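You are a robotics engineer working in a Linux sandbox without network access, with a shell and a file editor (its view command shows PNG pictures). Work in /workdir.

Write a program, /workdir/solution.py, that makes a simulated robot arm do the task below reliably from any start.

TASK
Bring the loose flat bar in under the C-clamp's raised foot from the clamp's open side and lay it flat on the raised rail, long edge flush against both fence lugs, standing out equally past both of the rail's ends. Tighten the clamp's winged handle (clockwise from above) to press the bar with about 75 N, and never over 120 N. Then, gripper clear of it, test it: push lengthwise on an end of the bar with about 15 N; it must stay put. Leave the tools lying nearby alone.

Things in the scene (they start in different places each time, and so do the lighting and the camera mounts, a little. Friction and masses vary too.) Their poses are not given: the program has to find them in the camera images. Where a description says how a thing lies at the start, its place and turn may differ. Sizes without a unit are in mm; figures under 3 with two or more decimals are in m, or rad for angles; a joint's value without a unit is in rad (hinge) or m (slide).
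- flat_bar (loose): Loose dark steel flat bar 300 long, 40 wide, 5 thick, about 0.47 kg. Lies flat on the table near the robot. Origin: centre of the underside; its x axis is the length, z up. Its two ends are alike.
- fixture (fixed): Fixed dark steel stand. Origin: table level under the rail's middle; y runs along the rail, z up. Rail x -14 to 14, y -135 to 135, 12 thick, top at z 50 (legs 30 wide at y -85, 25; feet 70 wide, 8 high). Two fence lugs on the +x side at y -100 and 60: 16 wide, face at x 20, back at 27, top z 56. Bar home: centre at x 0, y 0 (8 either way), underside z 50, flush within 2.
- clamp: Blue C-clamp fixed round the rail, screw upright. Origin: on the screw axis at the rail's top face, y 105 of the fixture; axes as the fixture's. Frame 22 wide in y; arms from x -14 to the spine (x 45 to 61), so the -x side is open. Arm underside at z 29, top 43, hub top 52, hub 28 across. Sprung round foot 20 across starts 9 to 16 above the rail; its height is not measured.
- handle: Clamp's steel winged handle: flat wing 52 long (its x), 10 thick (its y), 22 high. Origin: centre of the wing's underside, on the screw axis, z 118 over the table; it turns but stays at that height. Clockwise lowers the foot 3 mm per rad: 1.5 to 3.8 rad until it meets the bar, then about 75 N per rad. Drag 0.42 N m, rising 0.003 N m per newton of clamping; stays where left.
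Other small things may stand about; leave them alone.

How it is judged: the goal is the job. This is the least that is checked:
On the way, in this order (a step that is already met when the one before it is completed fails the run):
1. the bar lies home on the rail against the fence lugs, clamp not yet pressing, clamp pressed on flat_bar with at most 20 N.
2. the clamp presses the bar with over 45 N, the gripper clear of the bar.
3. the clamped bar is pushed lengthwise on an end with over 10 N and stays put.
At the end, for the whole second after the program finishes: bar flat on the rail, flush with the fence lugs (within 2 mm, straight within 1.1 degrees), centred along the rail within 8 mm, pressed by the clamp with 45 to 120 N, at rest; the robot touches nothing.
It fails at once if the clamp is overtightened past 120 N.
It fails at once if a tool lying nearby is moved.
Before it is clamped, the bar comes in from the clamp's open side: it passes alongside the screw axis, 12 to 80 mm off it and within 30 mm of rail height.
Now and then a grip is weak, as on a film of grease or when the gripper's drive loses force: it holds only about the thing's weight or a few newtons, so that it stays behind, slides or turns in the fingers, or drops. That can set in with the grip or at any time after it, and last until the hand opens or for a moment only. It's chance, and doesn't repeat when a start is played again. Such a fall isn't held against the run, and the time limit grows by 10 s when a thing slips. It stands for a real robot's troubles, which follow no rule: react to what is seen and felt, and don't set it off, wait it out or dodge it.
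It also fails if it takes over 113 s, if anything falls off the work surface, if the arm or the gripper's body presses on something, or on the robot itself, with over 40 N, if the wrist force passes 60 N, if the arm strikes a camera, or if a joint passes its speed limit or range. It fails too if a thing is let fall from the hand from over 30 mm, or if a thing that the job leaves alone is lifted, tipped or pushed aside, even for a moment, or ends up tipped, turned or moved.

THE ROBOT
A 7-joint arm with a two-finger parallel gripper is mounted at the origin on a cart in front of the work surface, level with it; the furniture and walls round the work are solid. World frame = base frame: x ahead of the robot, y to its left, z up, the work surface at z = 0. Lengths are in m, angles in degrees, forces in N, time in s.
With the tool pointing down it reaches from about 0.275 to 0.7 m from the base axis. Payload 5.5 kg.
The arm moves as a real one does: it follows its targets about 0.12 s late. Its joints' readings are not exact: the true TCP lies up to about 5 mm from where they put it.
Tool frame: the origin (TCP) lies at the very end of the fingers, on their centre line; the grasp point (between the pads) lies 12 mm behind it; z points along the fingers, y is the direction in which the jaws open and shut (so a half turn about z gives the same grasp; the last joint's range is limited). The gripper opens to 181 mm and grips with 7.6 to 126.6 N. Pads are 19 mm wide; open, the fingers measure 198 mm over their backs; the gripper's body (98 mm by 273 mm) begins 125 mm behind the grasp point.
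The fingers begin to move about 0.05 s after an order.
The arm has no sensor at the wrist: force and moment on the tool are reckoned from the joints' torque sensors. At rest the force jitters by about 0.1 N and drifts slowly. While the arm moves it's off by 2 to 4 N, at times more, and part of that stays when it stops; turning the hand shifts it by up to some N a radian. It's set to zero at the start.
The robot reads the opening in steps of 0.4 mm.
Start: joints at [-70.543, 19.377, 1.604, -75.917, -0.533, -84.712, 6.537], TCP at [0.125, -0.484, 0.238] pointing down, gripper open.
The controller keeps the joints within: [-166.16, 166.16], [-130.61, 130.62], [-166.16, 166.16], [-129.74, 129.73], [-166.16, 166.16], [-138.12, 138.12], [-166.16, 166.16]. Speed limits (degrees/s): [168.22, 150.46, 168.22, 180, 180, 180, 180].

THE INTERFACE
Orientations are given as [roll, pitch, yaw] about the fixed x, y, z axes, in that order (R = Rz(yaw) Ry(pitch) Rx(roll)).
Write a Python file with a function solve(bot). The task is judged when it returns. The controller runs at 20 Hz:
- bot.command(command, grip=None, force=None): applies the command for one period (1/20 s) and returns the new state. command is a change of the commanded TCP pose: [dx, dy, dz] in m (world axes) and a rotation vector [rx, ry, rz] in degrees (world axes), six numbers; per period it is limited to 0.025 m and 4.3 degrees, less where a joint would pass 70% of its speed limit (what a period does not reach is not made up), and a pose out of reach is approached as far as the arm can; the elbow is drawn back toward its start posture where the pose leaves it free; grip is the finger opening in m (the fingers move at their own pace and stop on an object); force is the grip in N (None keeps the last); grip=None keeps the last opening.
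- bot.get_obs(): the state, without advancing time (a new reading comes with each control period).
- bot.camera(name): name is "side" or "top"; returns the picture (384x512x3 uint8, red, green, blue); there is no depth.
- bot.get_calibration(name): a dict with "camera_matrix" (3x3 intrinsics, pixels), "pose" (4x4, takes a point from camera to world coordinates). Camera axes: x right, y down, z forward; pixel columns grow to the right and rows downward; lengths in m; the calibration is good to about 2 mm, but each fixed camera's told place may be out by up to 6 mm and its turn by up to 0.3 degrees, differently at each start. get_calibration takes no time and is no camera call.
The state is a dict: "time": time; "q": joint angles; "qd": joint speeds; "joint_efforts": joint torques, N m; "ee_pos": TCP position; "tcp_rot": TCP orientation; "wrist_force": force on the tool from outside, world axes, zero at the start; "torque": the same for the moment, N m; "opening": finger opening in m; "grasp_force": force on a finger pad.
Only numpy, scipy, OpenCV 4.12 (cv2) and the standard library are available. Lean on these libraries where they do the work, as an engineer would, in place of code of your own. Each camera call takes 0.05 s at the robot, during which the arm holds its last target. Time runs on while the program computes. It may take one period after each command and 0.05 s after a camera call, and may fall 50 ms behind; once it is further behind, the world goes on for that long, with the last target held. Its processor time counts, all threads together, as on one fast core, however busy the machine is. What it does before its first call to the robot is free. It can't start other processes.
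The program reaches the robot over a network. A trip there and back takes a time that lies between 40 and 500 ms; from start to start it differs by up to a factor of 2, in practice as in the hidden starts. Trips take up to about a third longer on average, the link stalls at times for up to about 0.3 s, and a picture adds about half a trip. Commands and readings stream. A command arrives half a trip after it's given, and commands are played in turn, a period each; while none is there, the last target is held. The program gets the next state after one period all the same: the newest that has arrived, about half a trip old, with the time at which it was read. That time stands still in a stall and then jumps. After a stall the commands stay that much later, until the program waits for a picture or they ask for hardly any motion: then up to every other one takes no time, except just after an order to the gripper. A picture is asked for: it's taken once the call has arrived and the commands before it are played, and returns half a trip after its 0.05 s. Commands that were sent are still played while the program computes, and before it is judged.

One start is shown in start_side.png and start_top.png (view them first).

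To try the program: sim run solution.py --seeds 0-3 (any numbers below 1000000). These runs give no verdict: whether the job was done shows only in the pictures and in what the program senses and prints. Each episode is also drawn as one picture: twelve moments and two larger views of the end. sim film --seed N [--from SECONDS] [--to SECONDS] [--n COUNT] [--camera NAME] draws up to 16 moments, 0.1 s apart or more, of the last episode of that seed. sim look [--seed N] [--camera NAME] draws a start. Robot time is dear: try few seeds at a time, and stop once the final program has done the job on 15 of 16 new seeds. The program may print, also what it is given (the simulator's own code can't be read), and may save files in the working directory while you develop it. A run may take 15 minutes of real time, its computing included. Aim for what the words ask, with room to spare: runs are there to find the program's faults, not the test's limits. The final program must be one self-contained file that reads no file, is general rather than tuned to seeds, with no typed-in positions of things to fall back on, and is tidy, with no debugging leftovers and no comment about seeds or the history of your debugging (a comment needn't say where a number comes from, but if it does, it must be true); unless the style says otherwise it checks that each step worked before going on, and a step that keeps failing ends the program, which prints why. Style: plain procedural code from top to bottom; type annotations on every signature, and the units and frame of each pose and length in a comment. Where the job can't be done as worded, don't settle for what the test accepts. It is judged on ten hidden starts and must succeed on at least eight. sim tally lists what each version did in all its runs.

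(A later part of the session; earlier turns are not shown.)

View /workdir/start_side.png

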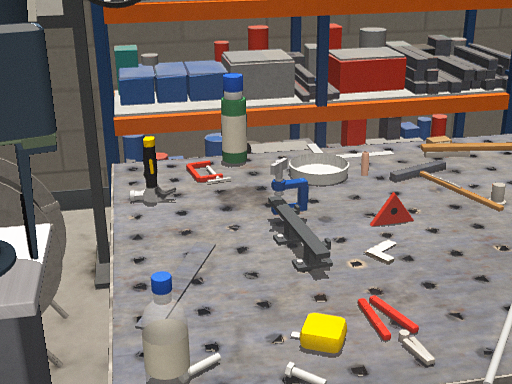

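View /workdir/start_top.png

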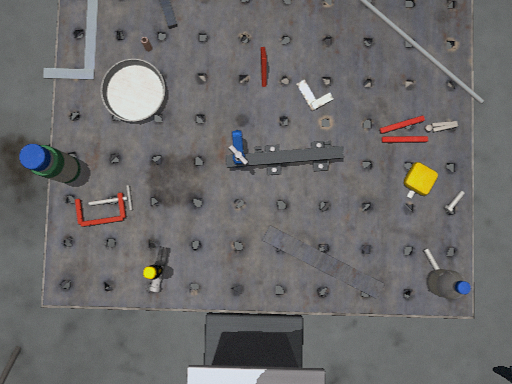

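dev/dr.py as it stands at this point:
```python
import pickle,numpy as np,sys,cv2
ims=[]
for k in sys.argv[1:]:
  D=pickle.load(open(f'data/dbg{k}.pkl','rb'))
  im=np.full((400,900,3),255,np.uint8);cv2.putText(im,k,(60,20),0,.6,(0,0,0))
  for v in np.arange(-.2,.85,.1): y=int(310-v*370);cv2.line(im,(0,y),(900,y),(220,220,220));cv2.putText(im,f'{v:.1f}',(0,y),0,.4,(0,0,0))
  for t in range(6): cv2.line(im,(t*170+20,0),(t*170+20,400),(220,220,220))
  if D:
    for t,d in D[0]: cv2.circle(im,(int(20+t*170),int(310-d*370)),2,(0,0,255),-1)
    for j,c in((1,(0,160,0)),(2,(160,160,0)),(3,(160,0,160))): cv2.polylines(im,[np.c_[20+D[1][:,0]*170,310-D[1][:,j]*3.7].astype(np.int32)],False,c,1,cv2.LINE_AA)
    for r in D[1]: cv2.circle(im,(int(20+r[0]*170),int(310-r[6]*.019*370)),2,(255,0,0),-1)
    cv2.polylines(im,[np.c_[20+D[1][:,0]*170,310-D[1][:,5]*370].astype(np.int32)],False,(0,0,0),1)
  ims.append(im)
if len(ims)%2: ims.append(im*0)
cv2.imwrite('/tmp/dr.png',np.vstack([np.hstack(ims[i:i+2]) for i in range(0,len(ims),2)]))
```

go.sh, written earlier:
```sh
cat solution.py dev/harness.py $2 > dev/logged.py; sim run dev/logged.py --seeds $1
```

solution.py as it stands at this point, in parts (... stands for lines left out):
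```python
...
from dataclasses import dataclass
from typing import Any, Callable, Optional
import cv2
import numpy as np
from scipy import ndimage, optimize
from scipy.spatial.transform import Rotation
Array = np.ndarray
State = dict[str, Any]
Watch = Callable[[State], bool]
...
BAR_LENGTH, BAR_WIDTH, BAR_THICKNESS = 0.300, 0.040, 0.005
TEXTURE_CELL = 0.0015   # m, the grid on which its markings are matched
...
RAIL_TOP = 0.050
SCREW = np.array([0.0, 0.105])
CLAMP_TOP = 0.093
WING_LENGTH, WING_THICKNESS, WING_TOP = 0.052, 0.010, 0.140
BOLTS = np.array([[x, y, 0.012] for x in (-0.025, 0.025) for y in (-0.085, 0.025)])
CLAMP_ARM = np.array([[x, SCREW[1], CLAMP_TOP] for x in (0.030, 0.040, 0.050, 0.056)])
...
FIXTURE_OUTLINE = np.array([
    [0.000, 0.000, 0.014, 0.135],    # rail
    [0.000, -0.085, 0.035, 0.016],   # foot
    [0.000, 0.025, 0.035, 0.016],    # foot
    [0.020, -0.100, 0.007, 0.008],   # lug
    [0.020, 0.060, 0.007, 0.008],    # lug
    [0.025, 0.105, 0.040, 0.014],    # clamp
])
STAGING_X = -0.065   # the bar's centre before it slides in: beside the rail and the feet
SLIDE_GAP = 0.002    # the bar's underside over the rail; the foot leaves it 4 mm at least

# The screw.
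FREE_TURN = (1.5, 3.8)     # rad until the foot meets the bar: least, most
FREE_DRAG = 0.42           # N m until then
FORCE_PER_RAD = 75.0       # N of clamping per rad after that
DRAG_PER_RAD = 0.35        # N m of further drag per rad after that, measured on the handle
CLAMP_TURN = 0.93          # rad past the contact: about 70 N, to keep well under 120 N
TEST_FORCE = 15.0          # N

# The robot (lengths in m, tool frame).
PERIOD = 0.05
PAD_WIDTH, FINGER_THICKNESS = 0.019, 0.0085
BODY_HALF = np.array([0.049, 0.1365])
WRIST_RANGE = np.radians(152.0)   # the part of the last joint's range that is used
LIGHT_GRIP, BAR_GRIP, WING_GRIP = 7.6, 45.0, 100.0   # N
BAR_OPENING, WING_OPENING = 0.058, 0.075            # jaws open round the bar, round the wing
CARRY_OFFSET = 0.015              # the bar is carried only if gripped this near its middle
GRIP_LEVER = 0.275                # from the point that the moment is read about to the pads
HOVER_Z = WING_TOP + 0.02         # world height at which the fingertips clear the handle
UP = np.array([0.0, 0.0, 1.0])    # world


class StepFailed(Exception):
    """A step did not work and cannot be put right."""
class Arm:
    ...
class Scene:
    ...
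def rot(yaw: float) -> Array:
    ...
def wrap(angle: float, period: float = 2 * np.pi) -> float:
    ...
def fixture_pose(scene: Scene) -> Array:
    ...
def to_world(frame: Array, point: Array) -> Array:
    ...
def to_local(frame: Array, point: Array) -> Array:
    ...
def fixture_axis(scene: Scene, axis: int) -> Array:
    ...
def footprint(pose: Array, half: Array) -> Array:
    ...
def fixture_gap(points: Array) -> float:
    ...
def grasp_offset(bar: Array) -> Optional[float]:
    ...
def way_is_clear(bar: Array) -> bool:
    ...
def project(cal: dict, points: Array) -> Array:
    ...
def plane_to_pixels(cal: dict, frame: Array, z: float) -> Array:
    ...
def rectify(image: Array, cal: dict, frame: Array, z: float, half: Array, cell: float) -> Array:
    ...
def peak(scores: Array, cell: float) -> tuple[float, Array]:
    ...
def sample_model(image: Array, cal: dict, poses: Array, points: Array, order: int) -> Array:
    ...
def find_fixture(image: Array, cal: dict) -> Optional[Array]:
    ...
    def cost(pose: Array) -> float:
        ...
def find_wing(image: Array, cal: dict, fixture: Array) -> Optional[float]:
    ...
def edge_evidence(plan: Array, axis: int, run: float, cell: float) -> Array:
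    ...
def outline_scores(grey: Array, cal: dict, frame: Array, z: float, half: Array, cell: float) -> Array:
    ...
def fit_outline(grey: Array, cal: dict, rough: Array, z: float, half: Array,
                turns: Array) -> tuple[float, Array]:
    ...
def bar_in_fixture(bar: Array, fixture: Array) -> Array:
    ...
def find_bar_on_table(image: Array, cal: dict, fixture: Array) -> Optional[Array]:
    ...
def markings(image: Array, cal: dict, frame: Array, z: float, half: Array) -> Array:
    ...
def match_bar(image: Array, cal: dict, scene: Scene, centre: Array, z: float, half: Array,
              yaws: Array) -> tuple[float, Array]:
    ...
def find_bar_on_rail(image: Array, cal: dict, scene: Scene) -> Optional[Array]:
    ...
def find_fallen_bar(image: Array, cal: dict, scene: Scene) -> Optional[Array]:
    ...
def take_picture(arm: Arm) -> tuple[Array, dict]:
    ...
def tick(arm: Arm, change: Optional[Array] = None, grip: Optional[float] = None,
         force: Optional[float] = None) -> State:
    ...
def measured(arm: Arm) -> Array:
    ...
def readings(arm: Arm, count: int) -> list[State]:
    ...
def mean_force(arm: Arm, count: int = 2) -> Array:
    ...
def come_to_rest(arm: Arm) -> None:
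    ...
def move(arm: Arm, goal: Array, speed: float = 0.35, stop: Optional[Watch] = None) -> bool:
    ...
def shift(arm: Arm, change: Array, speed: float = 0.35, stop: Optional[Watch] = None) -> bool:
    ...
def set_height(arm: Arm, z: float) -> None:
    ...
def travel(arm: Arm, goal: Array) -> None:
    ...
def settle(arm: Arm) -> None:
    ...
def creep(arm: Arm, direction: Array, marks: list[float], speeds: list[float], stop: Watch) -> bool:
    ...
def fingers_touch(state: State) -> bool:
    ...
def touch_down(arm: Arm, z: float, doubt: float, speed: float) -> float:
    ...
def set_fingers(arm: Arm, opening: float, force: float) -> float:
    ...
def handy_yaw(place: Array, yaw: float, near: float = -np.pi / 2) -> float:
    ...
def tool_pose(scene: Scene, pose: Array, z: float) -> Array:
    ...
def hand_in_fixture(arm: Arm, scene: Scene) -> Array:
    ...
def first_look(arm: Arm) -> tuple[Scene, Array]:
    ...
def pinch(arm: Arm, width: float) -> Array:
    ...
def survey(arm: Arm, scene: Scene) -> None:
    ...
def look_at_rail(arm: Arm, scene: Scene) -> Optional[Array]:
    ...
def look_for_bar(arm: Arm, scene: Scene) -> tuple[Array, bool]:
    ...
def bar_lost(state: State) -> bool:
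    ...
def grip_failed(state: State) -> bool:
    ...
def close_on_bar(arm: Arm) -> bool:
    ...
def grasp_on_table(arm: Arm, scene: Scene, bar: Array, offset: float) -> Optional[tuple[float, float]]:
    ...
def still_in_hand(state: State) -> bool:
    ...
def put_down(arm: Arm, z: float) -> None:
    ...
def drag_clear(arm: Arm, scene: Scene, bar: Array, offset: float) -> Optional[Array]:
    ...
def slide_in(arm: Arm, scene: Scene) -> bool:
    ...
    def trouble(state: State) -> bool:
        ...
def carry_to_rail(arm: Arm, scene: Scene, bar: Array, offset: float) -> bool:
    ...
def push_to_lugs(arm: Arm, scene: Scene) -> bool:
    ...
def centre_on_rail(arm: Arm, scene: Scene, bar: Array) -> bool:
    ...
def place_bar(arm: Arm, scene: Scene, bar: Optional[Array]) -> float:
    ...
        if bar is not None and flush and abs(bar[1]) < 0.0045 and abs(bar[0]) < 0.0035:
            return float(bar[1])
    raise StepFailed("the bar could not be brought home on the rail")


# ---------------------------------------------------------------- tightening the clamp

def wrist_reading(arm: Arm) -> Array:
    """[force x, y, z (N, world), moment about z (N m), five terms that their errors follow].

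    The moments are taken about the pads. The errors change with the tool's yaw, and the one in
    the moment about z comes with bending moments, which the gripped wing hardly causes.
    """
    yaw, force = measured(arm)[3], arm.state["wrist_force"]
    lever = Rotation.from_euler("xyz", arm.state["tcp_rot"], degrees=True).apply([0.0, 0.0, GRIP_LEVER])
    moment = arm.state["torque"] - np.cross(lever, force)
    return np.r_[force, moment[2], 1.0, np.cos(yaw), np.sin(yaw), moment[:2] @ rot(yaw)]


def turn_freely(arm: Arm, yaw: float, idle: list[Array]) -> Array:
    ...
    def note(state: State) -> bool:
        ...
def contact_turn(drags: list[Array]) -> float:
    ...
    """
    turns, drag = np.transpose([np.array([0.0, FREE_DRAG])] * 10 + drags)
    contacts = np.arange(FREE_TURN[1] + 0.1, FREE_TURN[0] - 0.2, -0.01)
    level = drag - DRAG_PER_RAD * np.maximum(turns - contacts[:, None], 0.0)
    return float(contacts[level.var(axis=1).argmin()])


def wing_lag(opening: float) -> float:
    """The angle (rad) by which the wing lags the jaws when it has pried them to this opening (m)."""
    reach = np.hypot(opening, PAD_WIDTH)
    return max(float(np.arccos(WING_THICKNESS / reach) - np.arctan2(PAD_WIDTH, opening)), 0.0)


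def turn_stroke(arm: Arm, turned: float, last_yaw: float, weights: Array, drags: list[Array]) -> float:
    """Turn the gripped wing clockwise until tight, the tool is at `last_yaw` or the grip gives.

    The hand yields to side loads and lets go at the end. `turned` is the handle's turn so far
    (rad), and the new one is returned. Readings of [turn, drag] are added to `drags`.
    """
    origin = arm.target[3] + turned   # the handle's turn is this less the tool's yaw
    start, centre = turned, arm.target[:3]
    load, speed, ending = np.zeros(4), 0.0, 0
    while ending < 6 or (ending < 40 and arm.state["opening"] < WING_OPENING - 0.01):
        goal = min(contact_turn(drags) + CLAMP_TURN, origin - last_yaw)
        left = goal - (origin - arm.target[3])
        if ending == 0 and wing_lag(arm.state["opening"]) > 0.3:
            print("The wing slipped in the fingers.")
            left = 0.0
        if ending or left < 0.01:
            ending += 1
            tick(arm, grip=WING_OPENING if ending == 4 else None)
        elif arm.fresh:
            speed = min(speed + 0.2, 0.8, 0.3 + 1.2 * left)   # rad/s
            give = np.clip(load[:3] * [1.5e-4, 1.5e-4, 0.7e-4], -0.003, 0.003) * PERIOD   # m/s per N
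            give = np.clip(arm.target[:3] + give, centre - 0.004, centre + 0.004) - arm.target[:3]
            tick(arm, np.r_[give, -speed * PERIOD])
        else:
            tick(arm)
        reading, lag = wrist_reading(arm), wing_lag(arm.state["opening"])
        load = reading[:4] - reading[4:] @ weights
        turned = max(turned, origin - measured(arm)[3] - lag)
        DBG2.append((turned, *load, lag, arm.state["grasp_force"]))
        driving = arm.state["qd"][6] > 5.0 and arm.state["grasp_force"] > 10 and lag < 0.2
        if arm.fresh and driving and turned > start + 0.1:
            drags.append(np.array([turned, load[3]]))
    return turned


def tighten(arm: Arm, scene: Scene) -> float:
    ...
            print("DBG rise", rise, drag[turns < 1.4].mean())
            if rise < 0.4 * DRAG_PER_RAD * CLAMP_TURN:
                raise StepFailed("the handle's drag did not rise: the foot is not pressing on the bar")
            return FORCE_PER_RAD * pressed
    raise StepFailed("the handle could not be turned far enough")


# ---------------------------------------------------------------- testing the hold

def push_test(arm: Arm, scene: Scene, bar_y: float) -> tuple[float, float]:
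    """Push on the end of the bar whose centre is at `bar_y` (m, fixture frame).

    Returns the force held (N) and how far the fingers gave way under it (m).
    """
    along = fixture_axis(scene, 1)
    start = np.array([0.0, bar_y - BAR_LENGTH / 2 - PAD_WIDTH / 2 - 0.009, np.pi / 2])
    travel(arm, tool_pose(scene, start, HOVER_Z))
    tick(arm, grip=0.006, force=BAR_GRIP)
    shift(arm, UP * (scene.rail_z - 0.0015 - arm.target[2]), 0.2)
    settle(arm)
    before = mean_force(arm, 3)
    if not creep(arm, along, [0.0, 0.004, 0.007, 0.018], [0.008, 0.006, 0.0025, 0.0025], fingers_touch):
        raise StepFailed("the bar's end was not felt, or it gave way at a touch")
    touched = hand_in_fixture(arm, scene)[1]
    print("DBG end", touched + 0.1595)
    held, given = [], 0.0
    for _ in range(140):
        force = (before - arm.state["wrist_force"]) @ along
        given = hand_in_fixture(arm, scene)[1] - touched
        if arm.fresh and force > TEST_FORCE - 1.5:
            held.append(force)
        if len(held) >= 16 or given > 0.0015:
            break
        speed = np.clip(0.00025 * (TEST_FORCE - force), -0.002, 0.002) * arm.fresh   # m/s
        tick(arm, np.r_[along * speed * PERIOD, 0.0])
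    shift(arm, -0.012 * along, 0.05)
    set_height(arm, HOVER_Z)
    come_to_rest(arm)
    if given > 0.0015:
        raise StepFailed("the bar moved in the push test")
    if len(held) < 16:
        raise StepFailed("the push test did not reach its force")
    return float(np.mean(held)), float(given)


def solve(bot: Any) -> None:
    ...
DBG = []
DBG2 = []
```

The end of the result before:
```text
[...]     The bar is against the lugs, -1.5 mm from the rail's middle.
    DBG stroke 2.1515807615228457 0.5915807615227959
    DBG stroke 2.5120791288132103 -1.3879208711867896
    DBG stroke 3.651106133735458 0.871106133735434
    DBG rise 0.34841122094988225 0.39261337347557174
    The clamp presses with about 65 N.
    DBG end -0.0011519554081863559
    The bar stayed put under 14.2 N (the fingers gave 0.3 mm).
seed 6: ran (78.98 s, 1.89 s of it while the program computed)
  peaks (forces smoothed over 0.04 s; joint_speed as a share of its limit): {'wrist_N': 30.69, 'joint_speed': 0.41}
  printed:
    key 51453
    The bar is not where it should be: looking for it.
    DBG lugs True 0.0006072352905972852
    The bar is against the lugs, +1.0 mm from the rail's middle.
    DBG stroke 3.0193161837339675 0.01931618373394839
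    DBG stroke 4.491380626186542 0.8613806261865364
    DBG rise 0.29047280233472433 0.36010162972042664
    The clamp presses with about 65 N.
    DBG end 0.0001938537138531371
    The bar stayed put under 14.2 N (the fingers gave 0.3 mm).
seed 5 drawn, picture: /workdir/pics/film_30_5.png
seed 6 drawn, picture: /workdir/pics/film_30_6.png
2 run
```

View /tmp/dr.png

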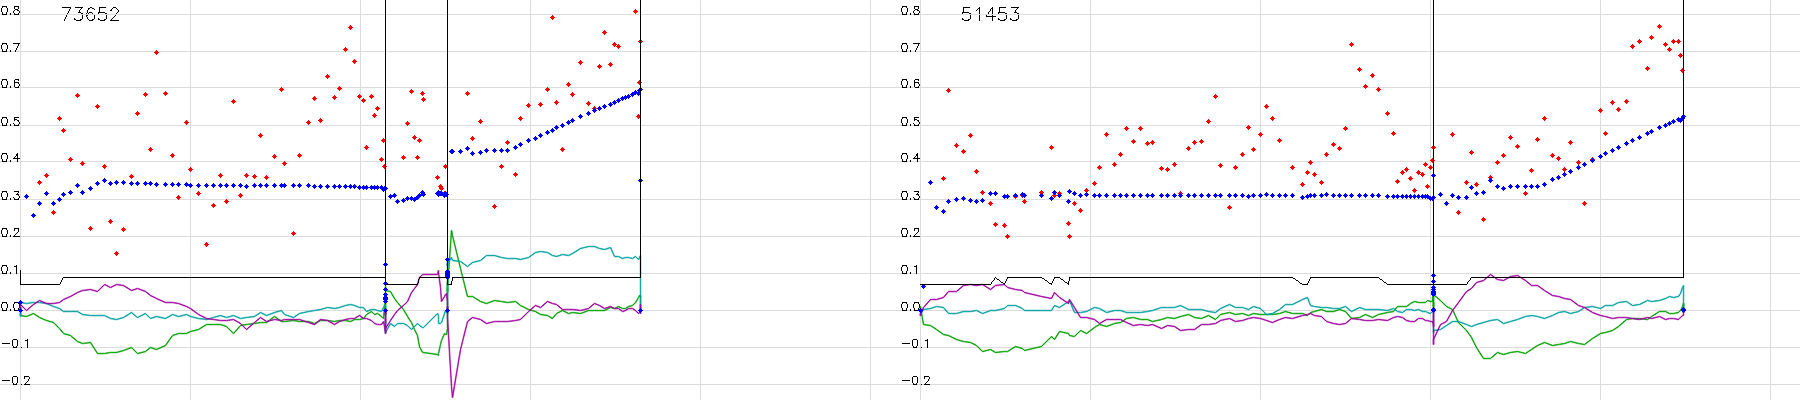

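```bash
cd /workdir; python3 dev/plot.py data/log73652.pkl 44 62; cp /tmp/p.png /tmp/p0.png;python3 dev/plot.py data/log51453.pkl 20 48; python3 - <<'E'
import pickle,numpy as np
np.set_printoptions(precision=2,suppress=True,linewidth=220)
D=pickle.load(open('/workdir/data/dbg51453.pkl','rb'))[1]
print(D[:25,[0,6]].T);print(D[-55:,[0,6]].T)
E
```

View /tmp/p0.png

View /tmp/p.png

```text
[[ 0.    0.    0.    0.    0.    0.    0.    0.    0.02  0.06  0.1   0.14  0.17  0.21  0.25  0.29  0.33  0.37  0.41  0.44  0.49  0.52  0.56  0.6   0.62]
 [ 0.    0.    0.    0.    0.    0.    0.    0.    3.28 18.17 14.57 13.99 15.43 15.72 15.79 15.51 15.49 15.61 16.52 16.61 16.21 16.21 16.31 16.36 16.32]]
[[ 3.02  3.02  3.02  3.02  3.02  3.02  3.02  3.06  3.1   3.13  3.17  3.21  3.24  3.28  3.31  3.35  3.39  3.43  3.47  3.51  3.56  3.59  3.63  3.67  3.72  3.75  3.79  3.83  3.87  3.91  3.95  4.    4.03  4.07  4.11  4.15
   4.19  4.23  4.28  4.3   4.35  4.38  4.41  4.43  4.46  4.47  4.49  4.49  4.49  4.49  4.49  4.49  4.49  4.49  4.49]
 [ 2.51  2.64  2.87  3.26  4.    4.92 19.1  16.44 15.21 16.32 16.02 15.93 17.41 16.62 16.75 18.44 17.54 17.31 17.6  17.62 17.55 17.51 17.53 17.9  18.49 18.86 19.33 19.74 20.29 20.68 21.24 21.8  22.2  22.68 23.08 23.64
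  24.13 24.61 25.14 25.38 25.94 26.29 26.55 26.84 27.1  26.98 27.24 27.52  0.    0.    0.    0.    0.    0.    0.  ]]
```

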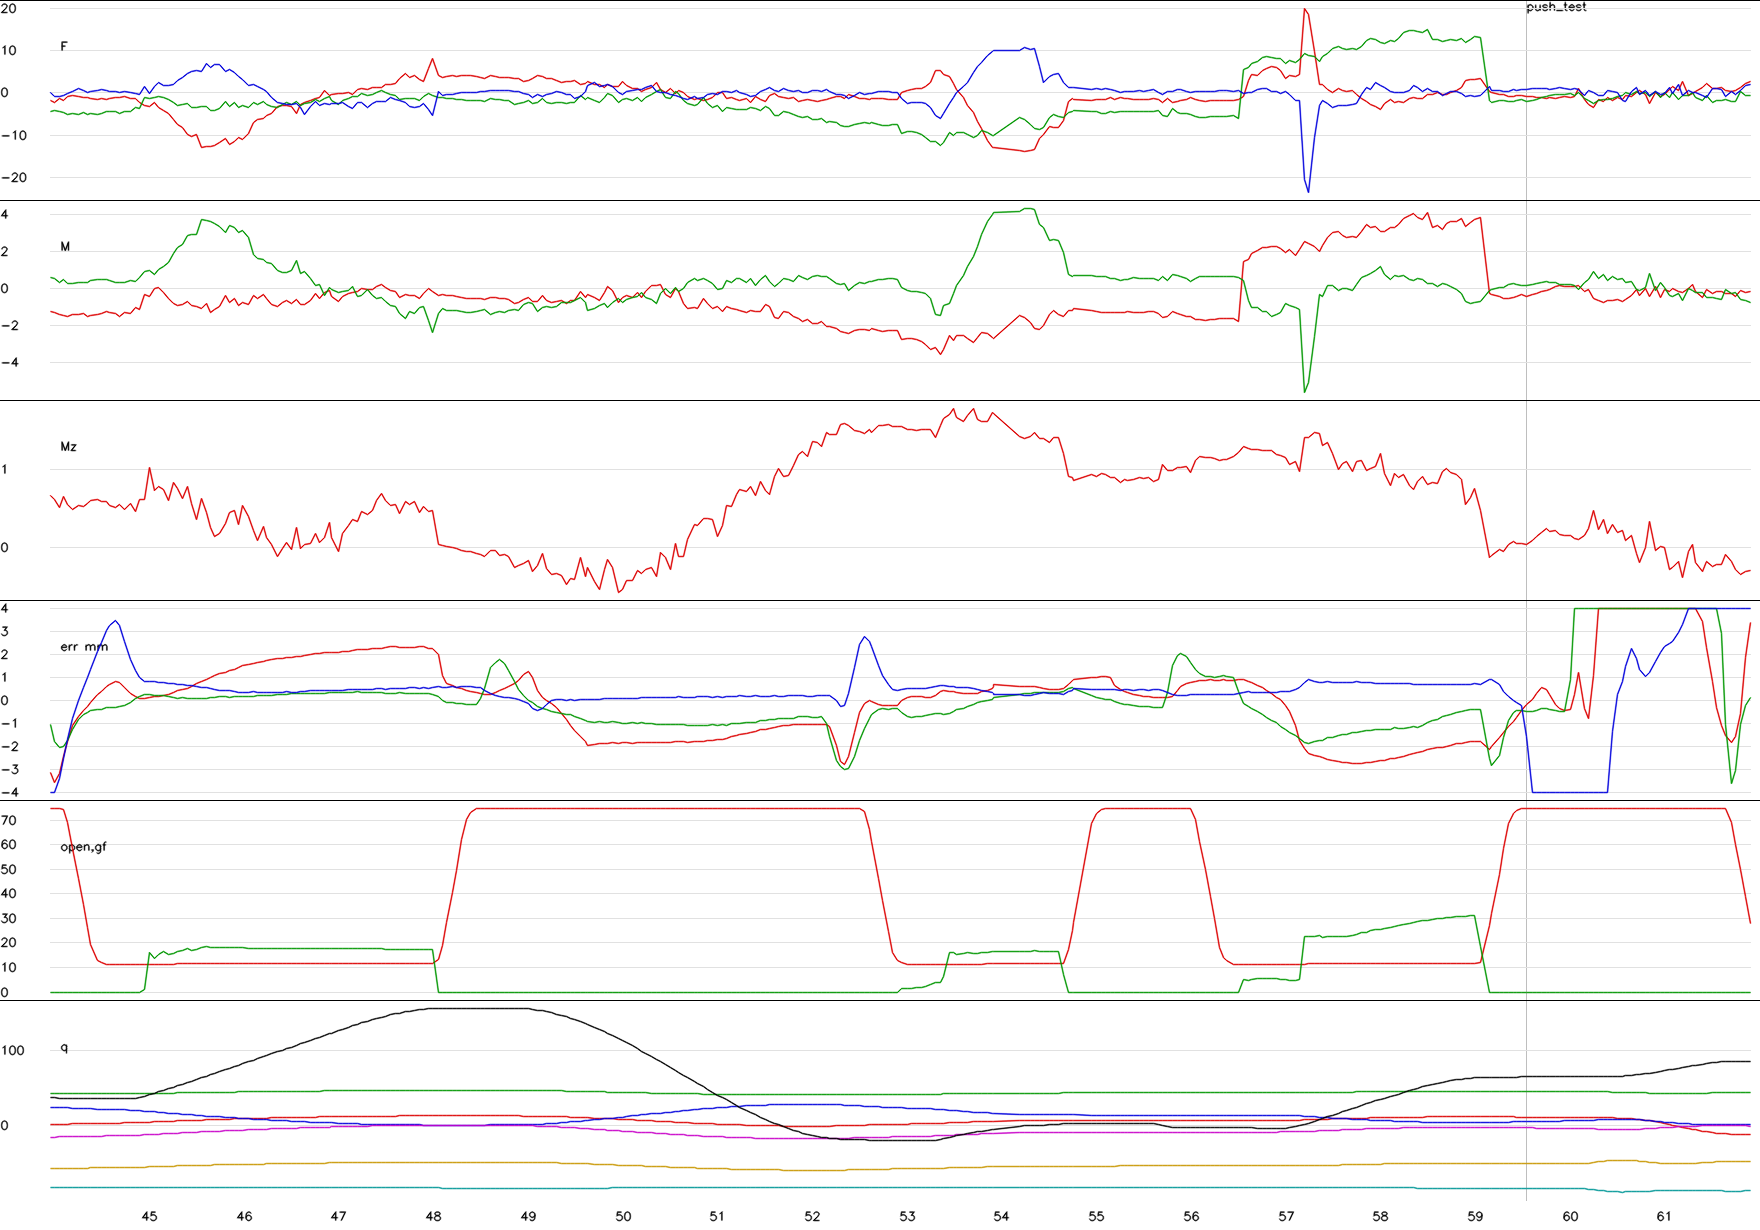

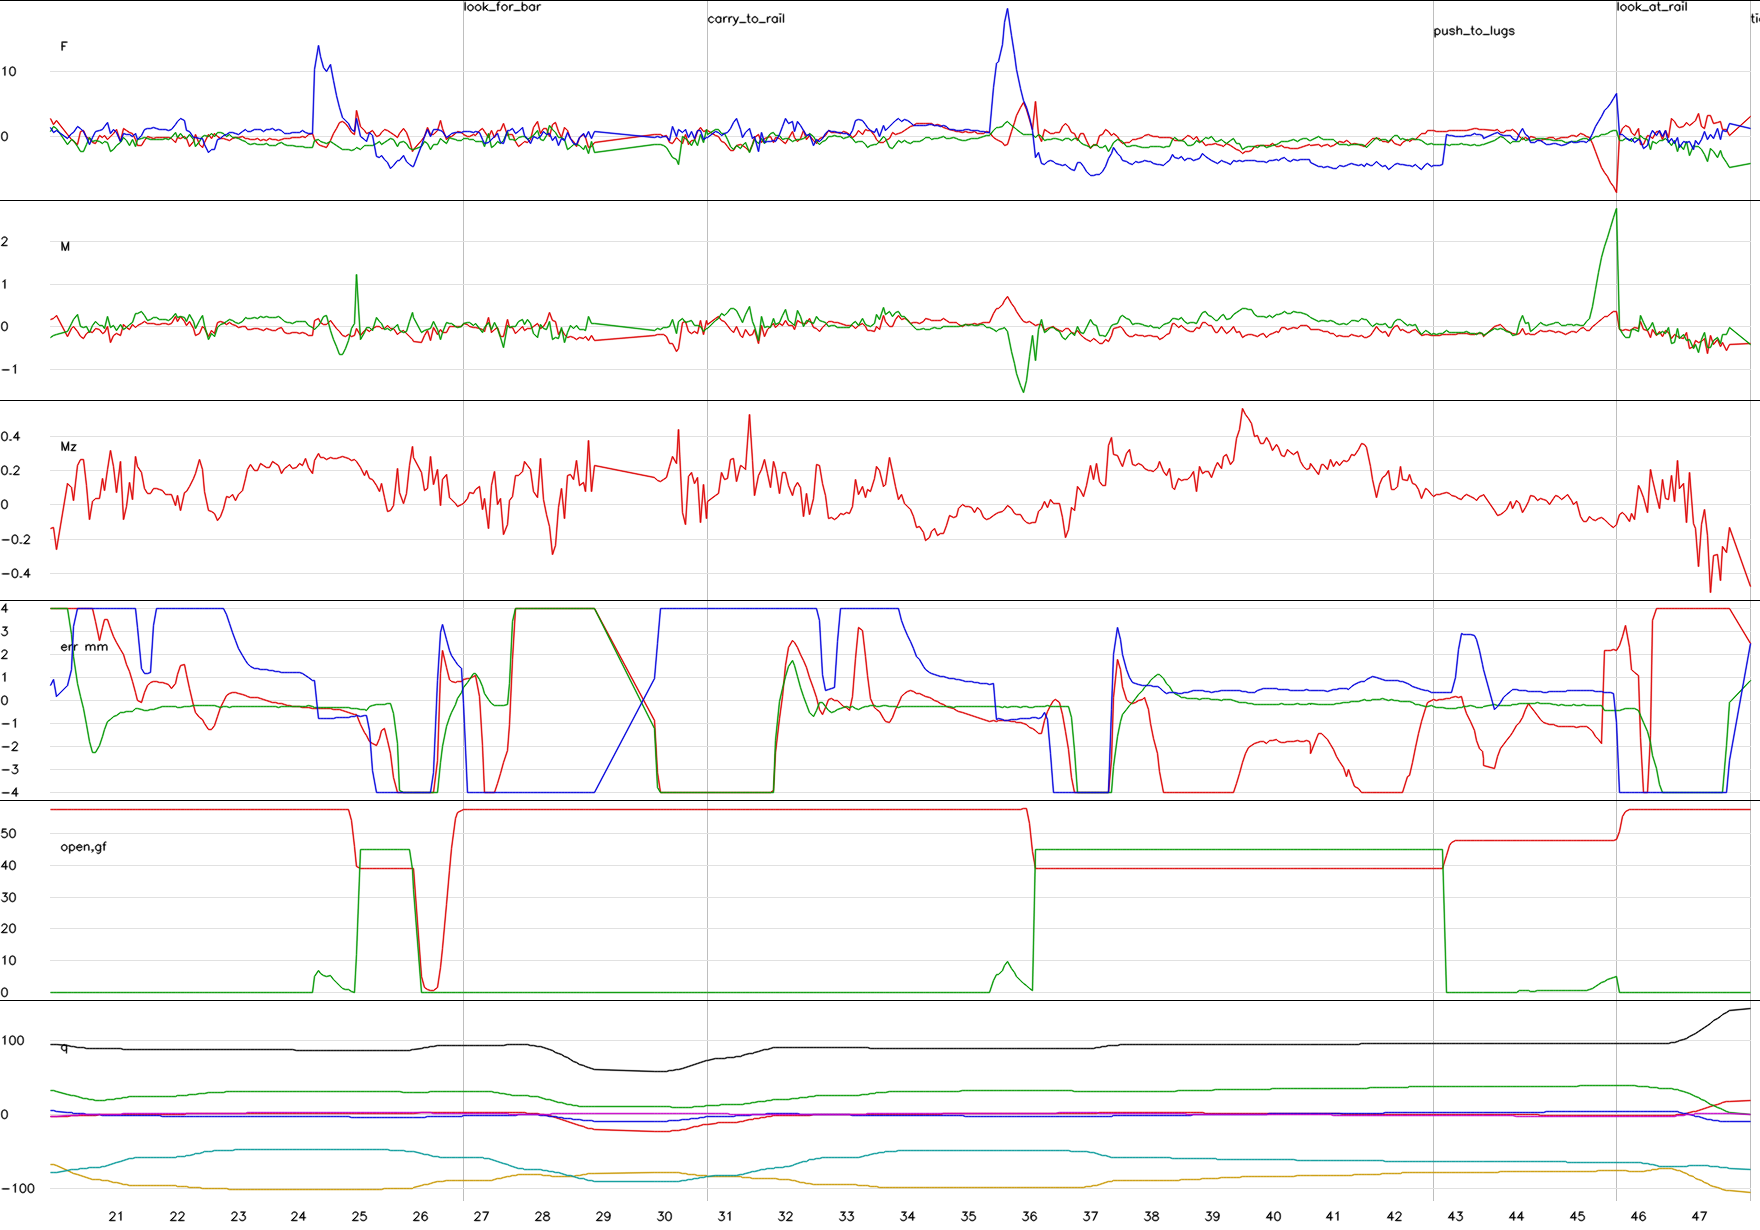

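```bash
cd /workdir; python3 - <<'E'
s=open('solution.py').read()
def cut(a,b,new):
    global s
    i=s.index(a);j=s.index(b,i);s=s[:i]+new+s[j:]
def rep(a,b,n=1):
    global s
    assert s.count(a)==n,(a,s.count(a));s=s.replace(a,b)
cut("FREE_DRAG =","TEST_FORCE =",'''FORCE_PER_RAD = 75.0       # N of clamping per rad after that
CLAMP_TURN = 1.0           # rad past the contact, for 75 N
PAD_FORCE_PER_RAD = 11.8   # N: 0.003 N m per N of clamping, borne by pad edges 19 mm apart
''')
cut("GRIP_LEVER =","HOVER_Z","")
rep('''BAR_OPENING, WING_OPENING = 0.058, 0.075            # jaws open round the bar, round the wing
''','''BAR_OPENING, WING_OPENING = 0.058, 0.075            # jaws open round the bar, round the wing
WING_SLOT = 0.0112                # jaws while they turn the wing: a little wider than it
''')
cut("def wrist_reading(","def wing_lag",'''def yaw_terms(arm: Arm) -> Array:
    """The terms in the tool's yaw that the force reading's own error follows."""
    yaw = measured(arm)[3]
    return np.array([1.0, np.cos(yaw), np.sin(yaw)])


def turn_freely(arm: Arm, goal: Array, idle: list[Array]) -> Array:
    """Turn the open hand round the wing to a tool pose, and learn the force reading's error.

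    Readings of [force, `yaw_terms`] are added to `idle`. Returns the terms' weights (3x3, N).
    """
    def note(state: State) -> bool:
        if arm.fresh and not fingers_touch(state):
            idle.append(np.r_[state["wrist_force"], yaw_terms(arm)])
        return False

    move(arm, goal, stop=note)
    for _ in range(6):
        note(tick(arm))
    rows = np.array(idle)
    return np.linalg.lstsq(rows[:, 3:], rows[:, :3], rcond=None)[0]


def contact_turn(rises: list[Array]) -> float:
    """The handle's turn (rad) at which the foot met the bar.

    `rises` holds [turn from, turn to, rise of the pad force in N]. The force is level up to the
    contact and then climbs at a known rate; jumps, as from a change of friction, count little.
    Until it climbs, the answer lies beyond the latest reading.
    """
    begin, end, rise = np.reshape(rises, (-1, 3)).T
    contacts = np.arange(FREE_TURN[0] - 0.1, FREE_TURN[1] + 0.1, 0.01)
    expected = PAD_FORCE_PER_RAD * np.clip(end - contacts[:, None], 0.0, end - begin)
    costs = np.minimum(np.abs(rise - expected), PAD_FORCE_PER_RAD * (end - begin)).sum(axis=1)
    return float(np.median(contacts[costs < costs.min() + 0.3]))


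''')
cut("def turn_stroke(","# ---------------------------------------------------------------- testing",'''def turn_stroke(arm: Arm, turned: float, end_yaw: float, weights: Array, rises: list[Array]) -> float:
    """Turn the wing clockwise until it is tight, the tool is at `end_yaw` or the jaws give way.

    The jaws stand a little wider than the wing, so the pad force is the drag's doing alone and
    measures it far better than the wrist does. The hand yields to side loads and lets go at the
    end. `turned` is the handle's turn so far (rad); the new one is returned, and `rises` grows.
    """
    origin = arm.target[3] + turned   # the jaws' turn is this less the tool's yaw
    play = wing_lag(WING_SLOT)
    start, centre = turned, arm.target[:3]
    speed, ending, mark = 0.0, 0, None
    while ending < 6 or (ending < 40 and arm.state["opening"] < WING_OPENING - 0.01):
        left = arm.target[3] - max(origin - contact_turn(rises) - CLAMP_TURN - play, end_yaw)
        if ending == 0 and wing_lag(arm.state["opening"]) > play + 0.2:
            print("The wing slipped in the fingers.")
            left = 0.0
        if ending or left < 0.01:
            ending += 1
            tick(arm, grip=WING_OPENING if ending == 4 else None)
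        elif arm.fresh:
            speed = min(speed + 0.2, 0.8, 0.3 + 1.2 * left)   # rad/s
            load = arm.state["wrist_force"] - yaw_terms(arm) @ weights
            give = np.clip(load * [1.5e-4, 1.5e-4, 0.7e-4], -0.003, 0.003) * PERIOD   # gains in m/s per N
            give = np.clip(arm.target[:3] + give, centre - 0.004, centre + 0.004) - arm.target[:3]
            tick(arm, np.r_[give, -speed * PERIOD])
        else:
            tick(arm)
        lag, pad = wing_lag(arm.state["opening"]), arm.state["grasp_force"]
        turned = max(turned, origin - measured(arm)[3] - lag)
        DBG2.append((turned, *(arm.state["wrist_force"] - yaw_terms(arm) @ weights), 0, lag, pad))
        if pad < 8.0 or lag > play + 0.08 or turned < start + 0.1:
            mark = None
        elif mark is None or turned > mark[0] + 0.07:
            if mark is not None:
                rises.append(np.array([mark[0], turned, pad - mark[1]]))
            mark = (turned, pad)
    return turned


def tighten(arm: Arm, scene: Scene) -> float:
    """Turn the handle to CLAMP_TURN past the foot's contact; the clamping force reckoned, in N."""
    screw = to_world(fixture_pose(scene), SCREW)
    bearing = np.arctan2(screw[1], screw[0])
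    first_yaw, last_yaw = bearing + WRIST_RANGE + 0.14, bearing - WRIST_RANGE   # the wrist's clockwise run
    tick(arm, grip=WING_OPENING, force=WING_GRIP)
    travel(arm, np.r_[screw, HOVER_Z, last_yaw])
    settle(arm)
    grip_place = np.r_[screw, WING_TOP - 0.016 + scene.rail_z - RAIL_TOP]   # world
    set_height(arm, grip_place[2])
    idle, rises, turned = [], [], 0.0
    for _ in range(7):
        yaw, end_yaw = first_yaw - (first_yaw - (scene.wing_yaw - turned)) % np.pi, last_yaw
        if yaw - np.pi - last_yaw > FREE_TURN[1] + CLAMP_TURN + 0.2 - turned:
            yaw -= np.pi   # the nearer grasp leaves travel enough
        elif turned + yaw - (first_yaw - np.pi - 0.15) < FREE_TURN[0] - 0.1 and yaw - last_yaw < 4.0:
            end_yaw = first_yaw - np.pi - 0.15   # a short stroke now, so that one stroke spans the contact
        weights = turn_freely(arm, np.r_[grip_place, yaw], idle)
        if set_fingers(arm, WING_SLOT, WING_GRIP) < WING_SLOT + 0.003:
            turned = turn_stroke(arm, turned, end_yaw, weights, rises)
        if set_fingers(arm, WING_OPENING, WING_GRIP) < WING_LENGTH + 0.01:
            raise StepFailed("the fingers do not let go of the handle")
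        contact = contact_turn(rises)
        print("DBG stroke", round(turned, 2), round(contact, 2))
        if turned - contact > CLAMP_TURN - 0.12:
            DBG.extend([[], np.array(DBG2)])
            slopes = [rise / (end - begin) for begin, end, rise in rises if begin > contact]
            print("DBG slope", np.median(slopes))
            if not slopes or np.median(slopes) < 0.4 * PAD_FORCE_PER_RAD:
                raise StepFailed("the handle's drag did not rise: the foot is not pressing on the bar")
            return FORCE_PER_RAD * (turned - contact)
    raise StepFailed("the handle could not be turned far enough")


''')
rep("TEST_FORCE - 1.5","TEST_FORCE - 1.0")
rep("0.00025 * (TEST_FORCE - force)","0.00025 * (TEST_FORCE + 0.5 - force)")
open('solution.py','w').write(s)
E
sh dev/go.sh 11-18 | tee /tmp/o.txt| grep -v 'DBG [g\[]\|drawn'; python3 dev/dr.py $(grep key /tmp/o.txt | awk '{print $2}')
```

View /tmp/dr.png

```text
seed 11: ran (64.93 s, 1.32 s of it while the program computed)
  peaks (forces smoothed over 0.04 s; joint_speed as a share of its limit): {'wrist_N': 32.44, 'joint_speed': 0.42}
  printed:
    key 82832
    DBG table 1.06 [-0.1148 -0.0415  1.5769]
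    DBG lugs True 0.0006504952648782869
    DBG match 0.055 0.79 [-1.5000e-03 -1.0000e-04  1.6057e+00] [-5.0000e-04 -0.0000e+00  1.5795e+00]
    The bar is against the lugs, -0.0 mm from the rail's middle.
    DBG stroke 3.23 2.26
    DBG slope 11.404773982778007
    The clamp presses with about 73 N.
    DBG end -0.00018259292110212044
    The bar stayed put under 15.1 N (the fingers gave 0.3 mm).
seed 12: ran (67.14 s, 1.08 s of it while the program computed)
  peaks (forces smoothed over 0.04 s; joint_speed as a share of its limit): {'wrist_N': 34.22, 'joint_speed': 0.42}
  printed:
    key 19550
    DBG table 0.94 [ 0.0655 -0.2523  1.2553]
    DBG lugs True 0.0008897737299352719
    DBG match 0.055 0.78 [-1.5000e-03  1.5000e-03  1.5882e+00] [-5.0000e-04  2.5000e-03  1.5708e+00]
    The bar is against the lugs, +2.5 mm from the rail's middle.
    DBG stroke 3.66 2.69
    DBG slope 11.50873002533921
    The clamp presses with about 73 N.
    DBG end 0.0005304889421851866
    The bar stayed put under 14.6 N (the fingers gave 0.4 mm).
seed 13: ran (66.83 s, 1.13 s of it while the program computed)
  peaks (forces smoothed over 0.04 s; joint_speed as a share of its limit): {'wrist_N': 32.15, 'joint_speed': 0.44}
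  printed:
    key 11239
    DBG table 1.19 [-0.1247 -0.0186  1.5485]
    DBG lugs True 0.0007238926355736522
    DBG match 0.055 0.82 [-1.5000e-03 -0.0000e+00  1.5882e+00] [ 5.0000e-04 -1.0000e-03  1.5664e+00]
    The bar is against the lugs, -1.0 mm from the rail's middle.
    DBG stroke 3.56 2.6
    DBG slope 11.704016950528745
    The clamp presses with about 72 N.
    DBG end 2.252443142747307e-05
    The bar stayed put under 14.5 N (the fingers gave 0.3 mm).
seed 14: ran (70.77 s, 1.31 s of it while the program computed)
  peaks (forces smoothed over 0.04 s; joint_speed as a share of its limit): {'wrist_N': 28.96, 'joint_speed': 0.72}
  printed:
    key 71111
    DBG table 0.89 [-0.2654 -0.056   1.6147]
    DBG lugs True 0.0004692963239850464
    DBG match 0.055 0.89 [-3.0000e-03 -1.0000e-04  1.5882e+00] [-1.0000e-03 -1.0000e-04  1.5708e+00]
    The bar is against the lugs, -0.1 mm from the rail's middle.
    DBG stroke 0.53 2.65
    DBG stroke 4.21 3.25
    DBG slope 11.630189910991898
    The clamp presses with about 72 N.
    DBG trim [ 0.0049832  -0.00847006  0.00107614 -0.02673041] [ 0.26963929 -0.31647945 -1.53089098]
    DBG trim [-0.00209803 -0.003844   -0.00074491 -0.00244978] [-0.31903235  0.22459998 -0.13969763]
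    DBG end 2.8923637047484352e-05
    The bar stayed put under 14.5 N (the fingers gave 0.1 mm).
seed 15: ran (66.13 s, 1.23 s of it while the program computed)
  peaks (forces smoothed over 0.04 s; joint_speed as a share of its limit): {'wrist_N': 29.33, 'joint_speed': 0.43}
  printed:
    key 8737
    DBG table 1.04 [-0.121  -0.1186  2.1613]
    DBG lugs True 0.00010026668257675196
    DBG match 0.055 0.87 [-1.5000e-03 -1.5000e-03  1.5708e+00] [-5.0000e-04 -5.0000e-04  1.5621e+00]
    The bar is against the lugs, -0.5 mm from the rail's middle.
    DBG stroke 3.83 2.87
    DBG slope 11.56082137646136
    The clamp presses with about 72 N.
    DBG end -0.0007183996638773782
    The bar stayed put under 14.5 N (the fingers gave 0.2 mm).
seed 16: ran (66.93 s, 1.27 s of it while the program computed)
  peaks (forces smoothed over 0.04 s; joint_speed as a share of its limit): {'wrist_N': 29.34, 'joint_speed': 0.48}
  printed:
    key 48197
    DBG table 1.16 [-0.261  -0.1802  1.5761]
    DBG lugs True 0.0006188622071332667
    DBG match 0.055 0.87 [-1.5000e-03 -1.5000e-03  1.5882e+00] [-5.0000e-04 -2.5000e-03  1.5708e+00]
    The bar is against the lugs, -2.5 mm from the rail's middle.
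    DBG stroke 3.23 2.27
    DBG slope 11.483232316918986
    The clamp presses with about 72 N.
    DBG end -0.0026450421817070524
    The bar stayed put under 15.8 N (the fingers gave 0.3 mm).
seed 17: ran (66.29 s, 1.14 s of it while the program computed)
  peaks (forces smoothed over 0.04 s; joint_speed as a share of its limit): {'wrist_N': 34.83, 'joint_speed': 0.42}
  printed:
    key 80332
    DBG table 1.04 [-0.1658 -0.0807  2.0145]
    DBG lugs True 0.0011534682159987453
    DBG match 0.055 0.81 [-1.5000e-03 -1.5000e-03  1.5882e+00] [-5.0000e-04 -1.5000e-03  1.5708e+00]
    The bar is against the lugs, -1.5 mm from the rail's middle.
    DBG stroke 3.43 2.47
    DBG slope 11.792623754746968
    The clamp presses with about 72 N.
    DBG end -0.0021695073714036728
    The bar stayed put under 14.9 N (the fingers gave 0.4 mm).
seed 18: ran (66.99 s, 1.18 s of it while the program computed)
  peaks (forces smoothed over 0.04 s; joint_speed as a share of its limit): {'wrist_N': 20.3, 'joint_speed': 0.42}
  printed:
    key 18760
    DBG table 1.1 [-0.0834 -0.173   1.9375]
    DBG lugs True 0.0007513873622328974
    DBG match 0.055 0.86 [-1.4000e-03 -3.0000e-03  1.5882e+00] [-4.0000e-04 -2.0000e-03  1.5664e+00]
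    The bar is against the lugs, -2.0 mm from the rail's middle.
    DBG stroke 3.1 2.13
    DBG slope 11.22953028032641
    The clamp presses with about 73 N.
    DBG end -0.0013846764360078423
    The bar stayed put under 14.4 N (the fingers gave 0.3 mm).
8 run
```

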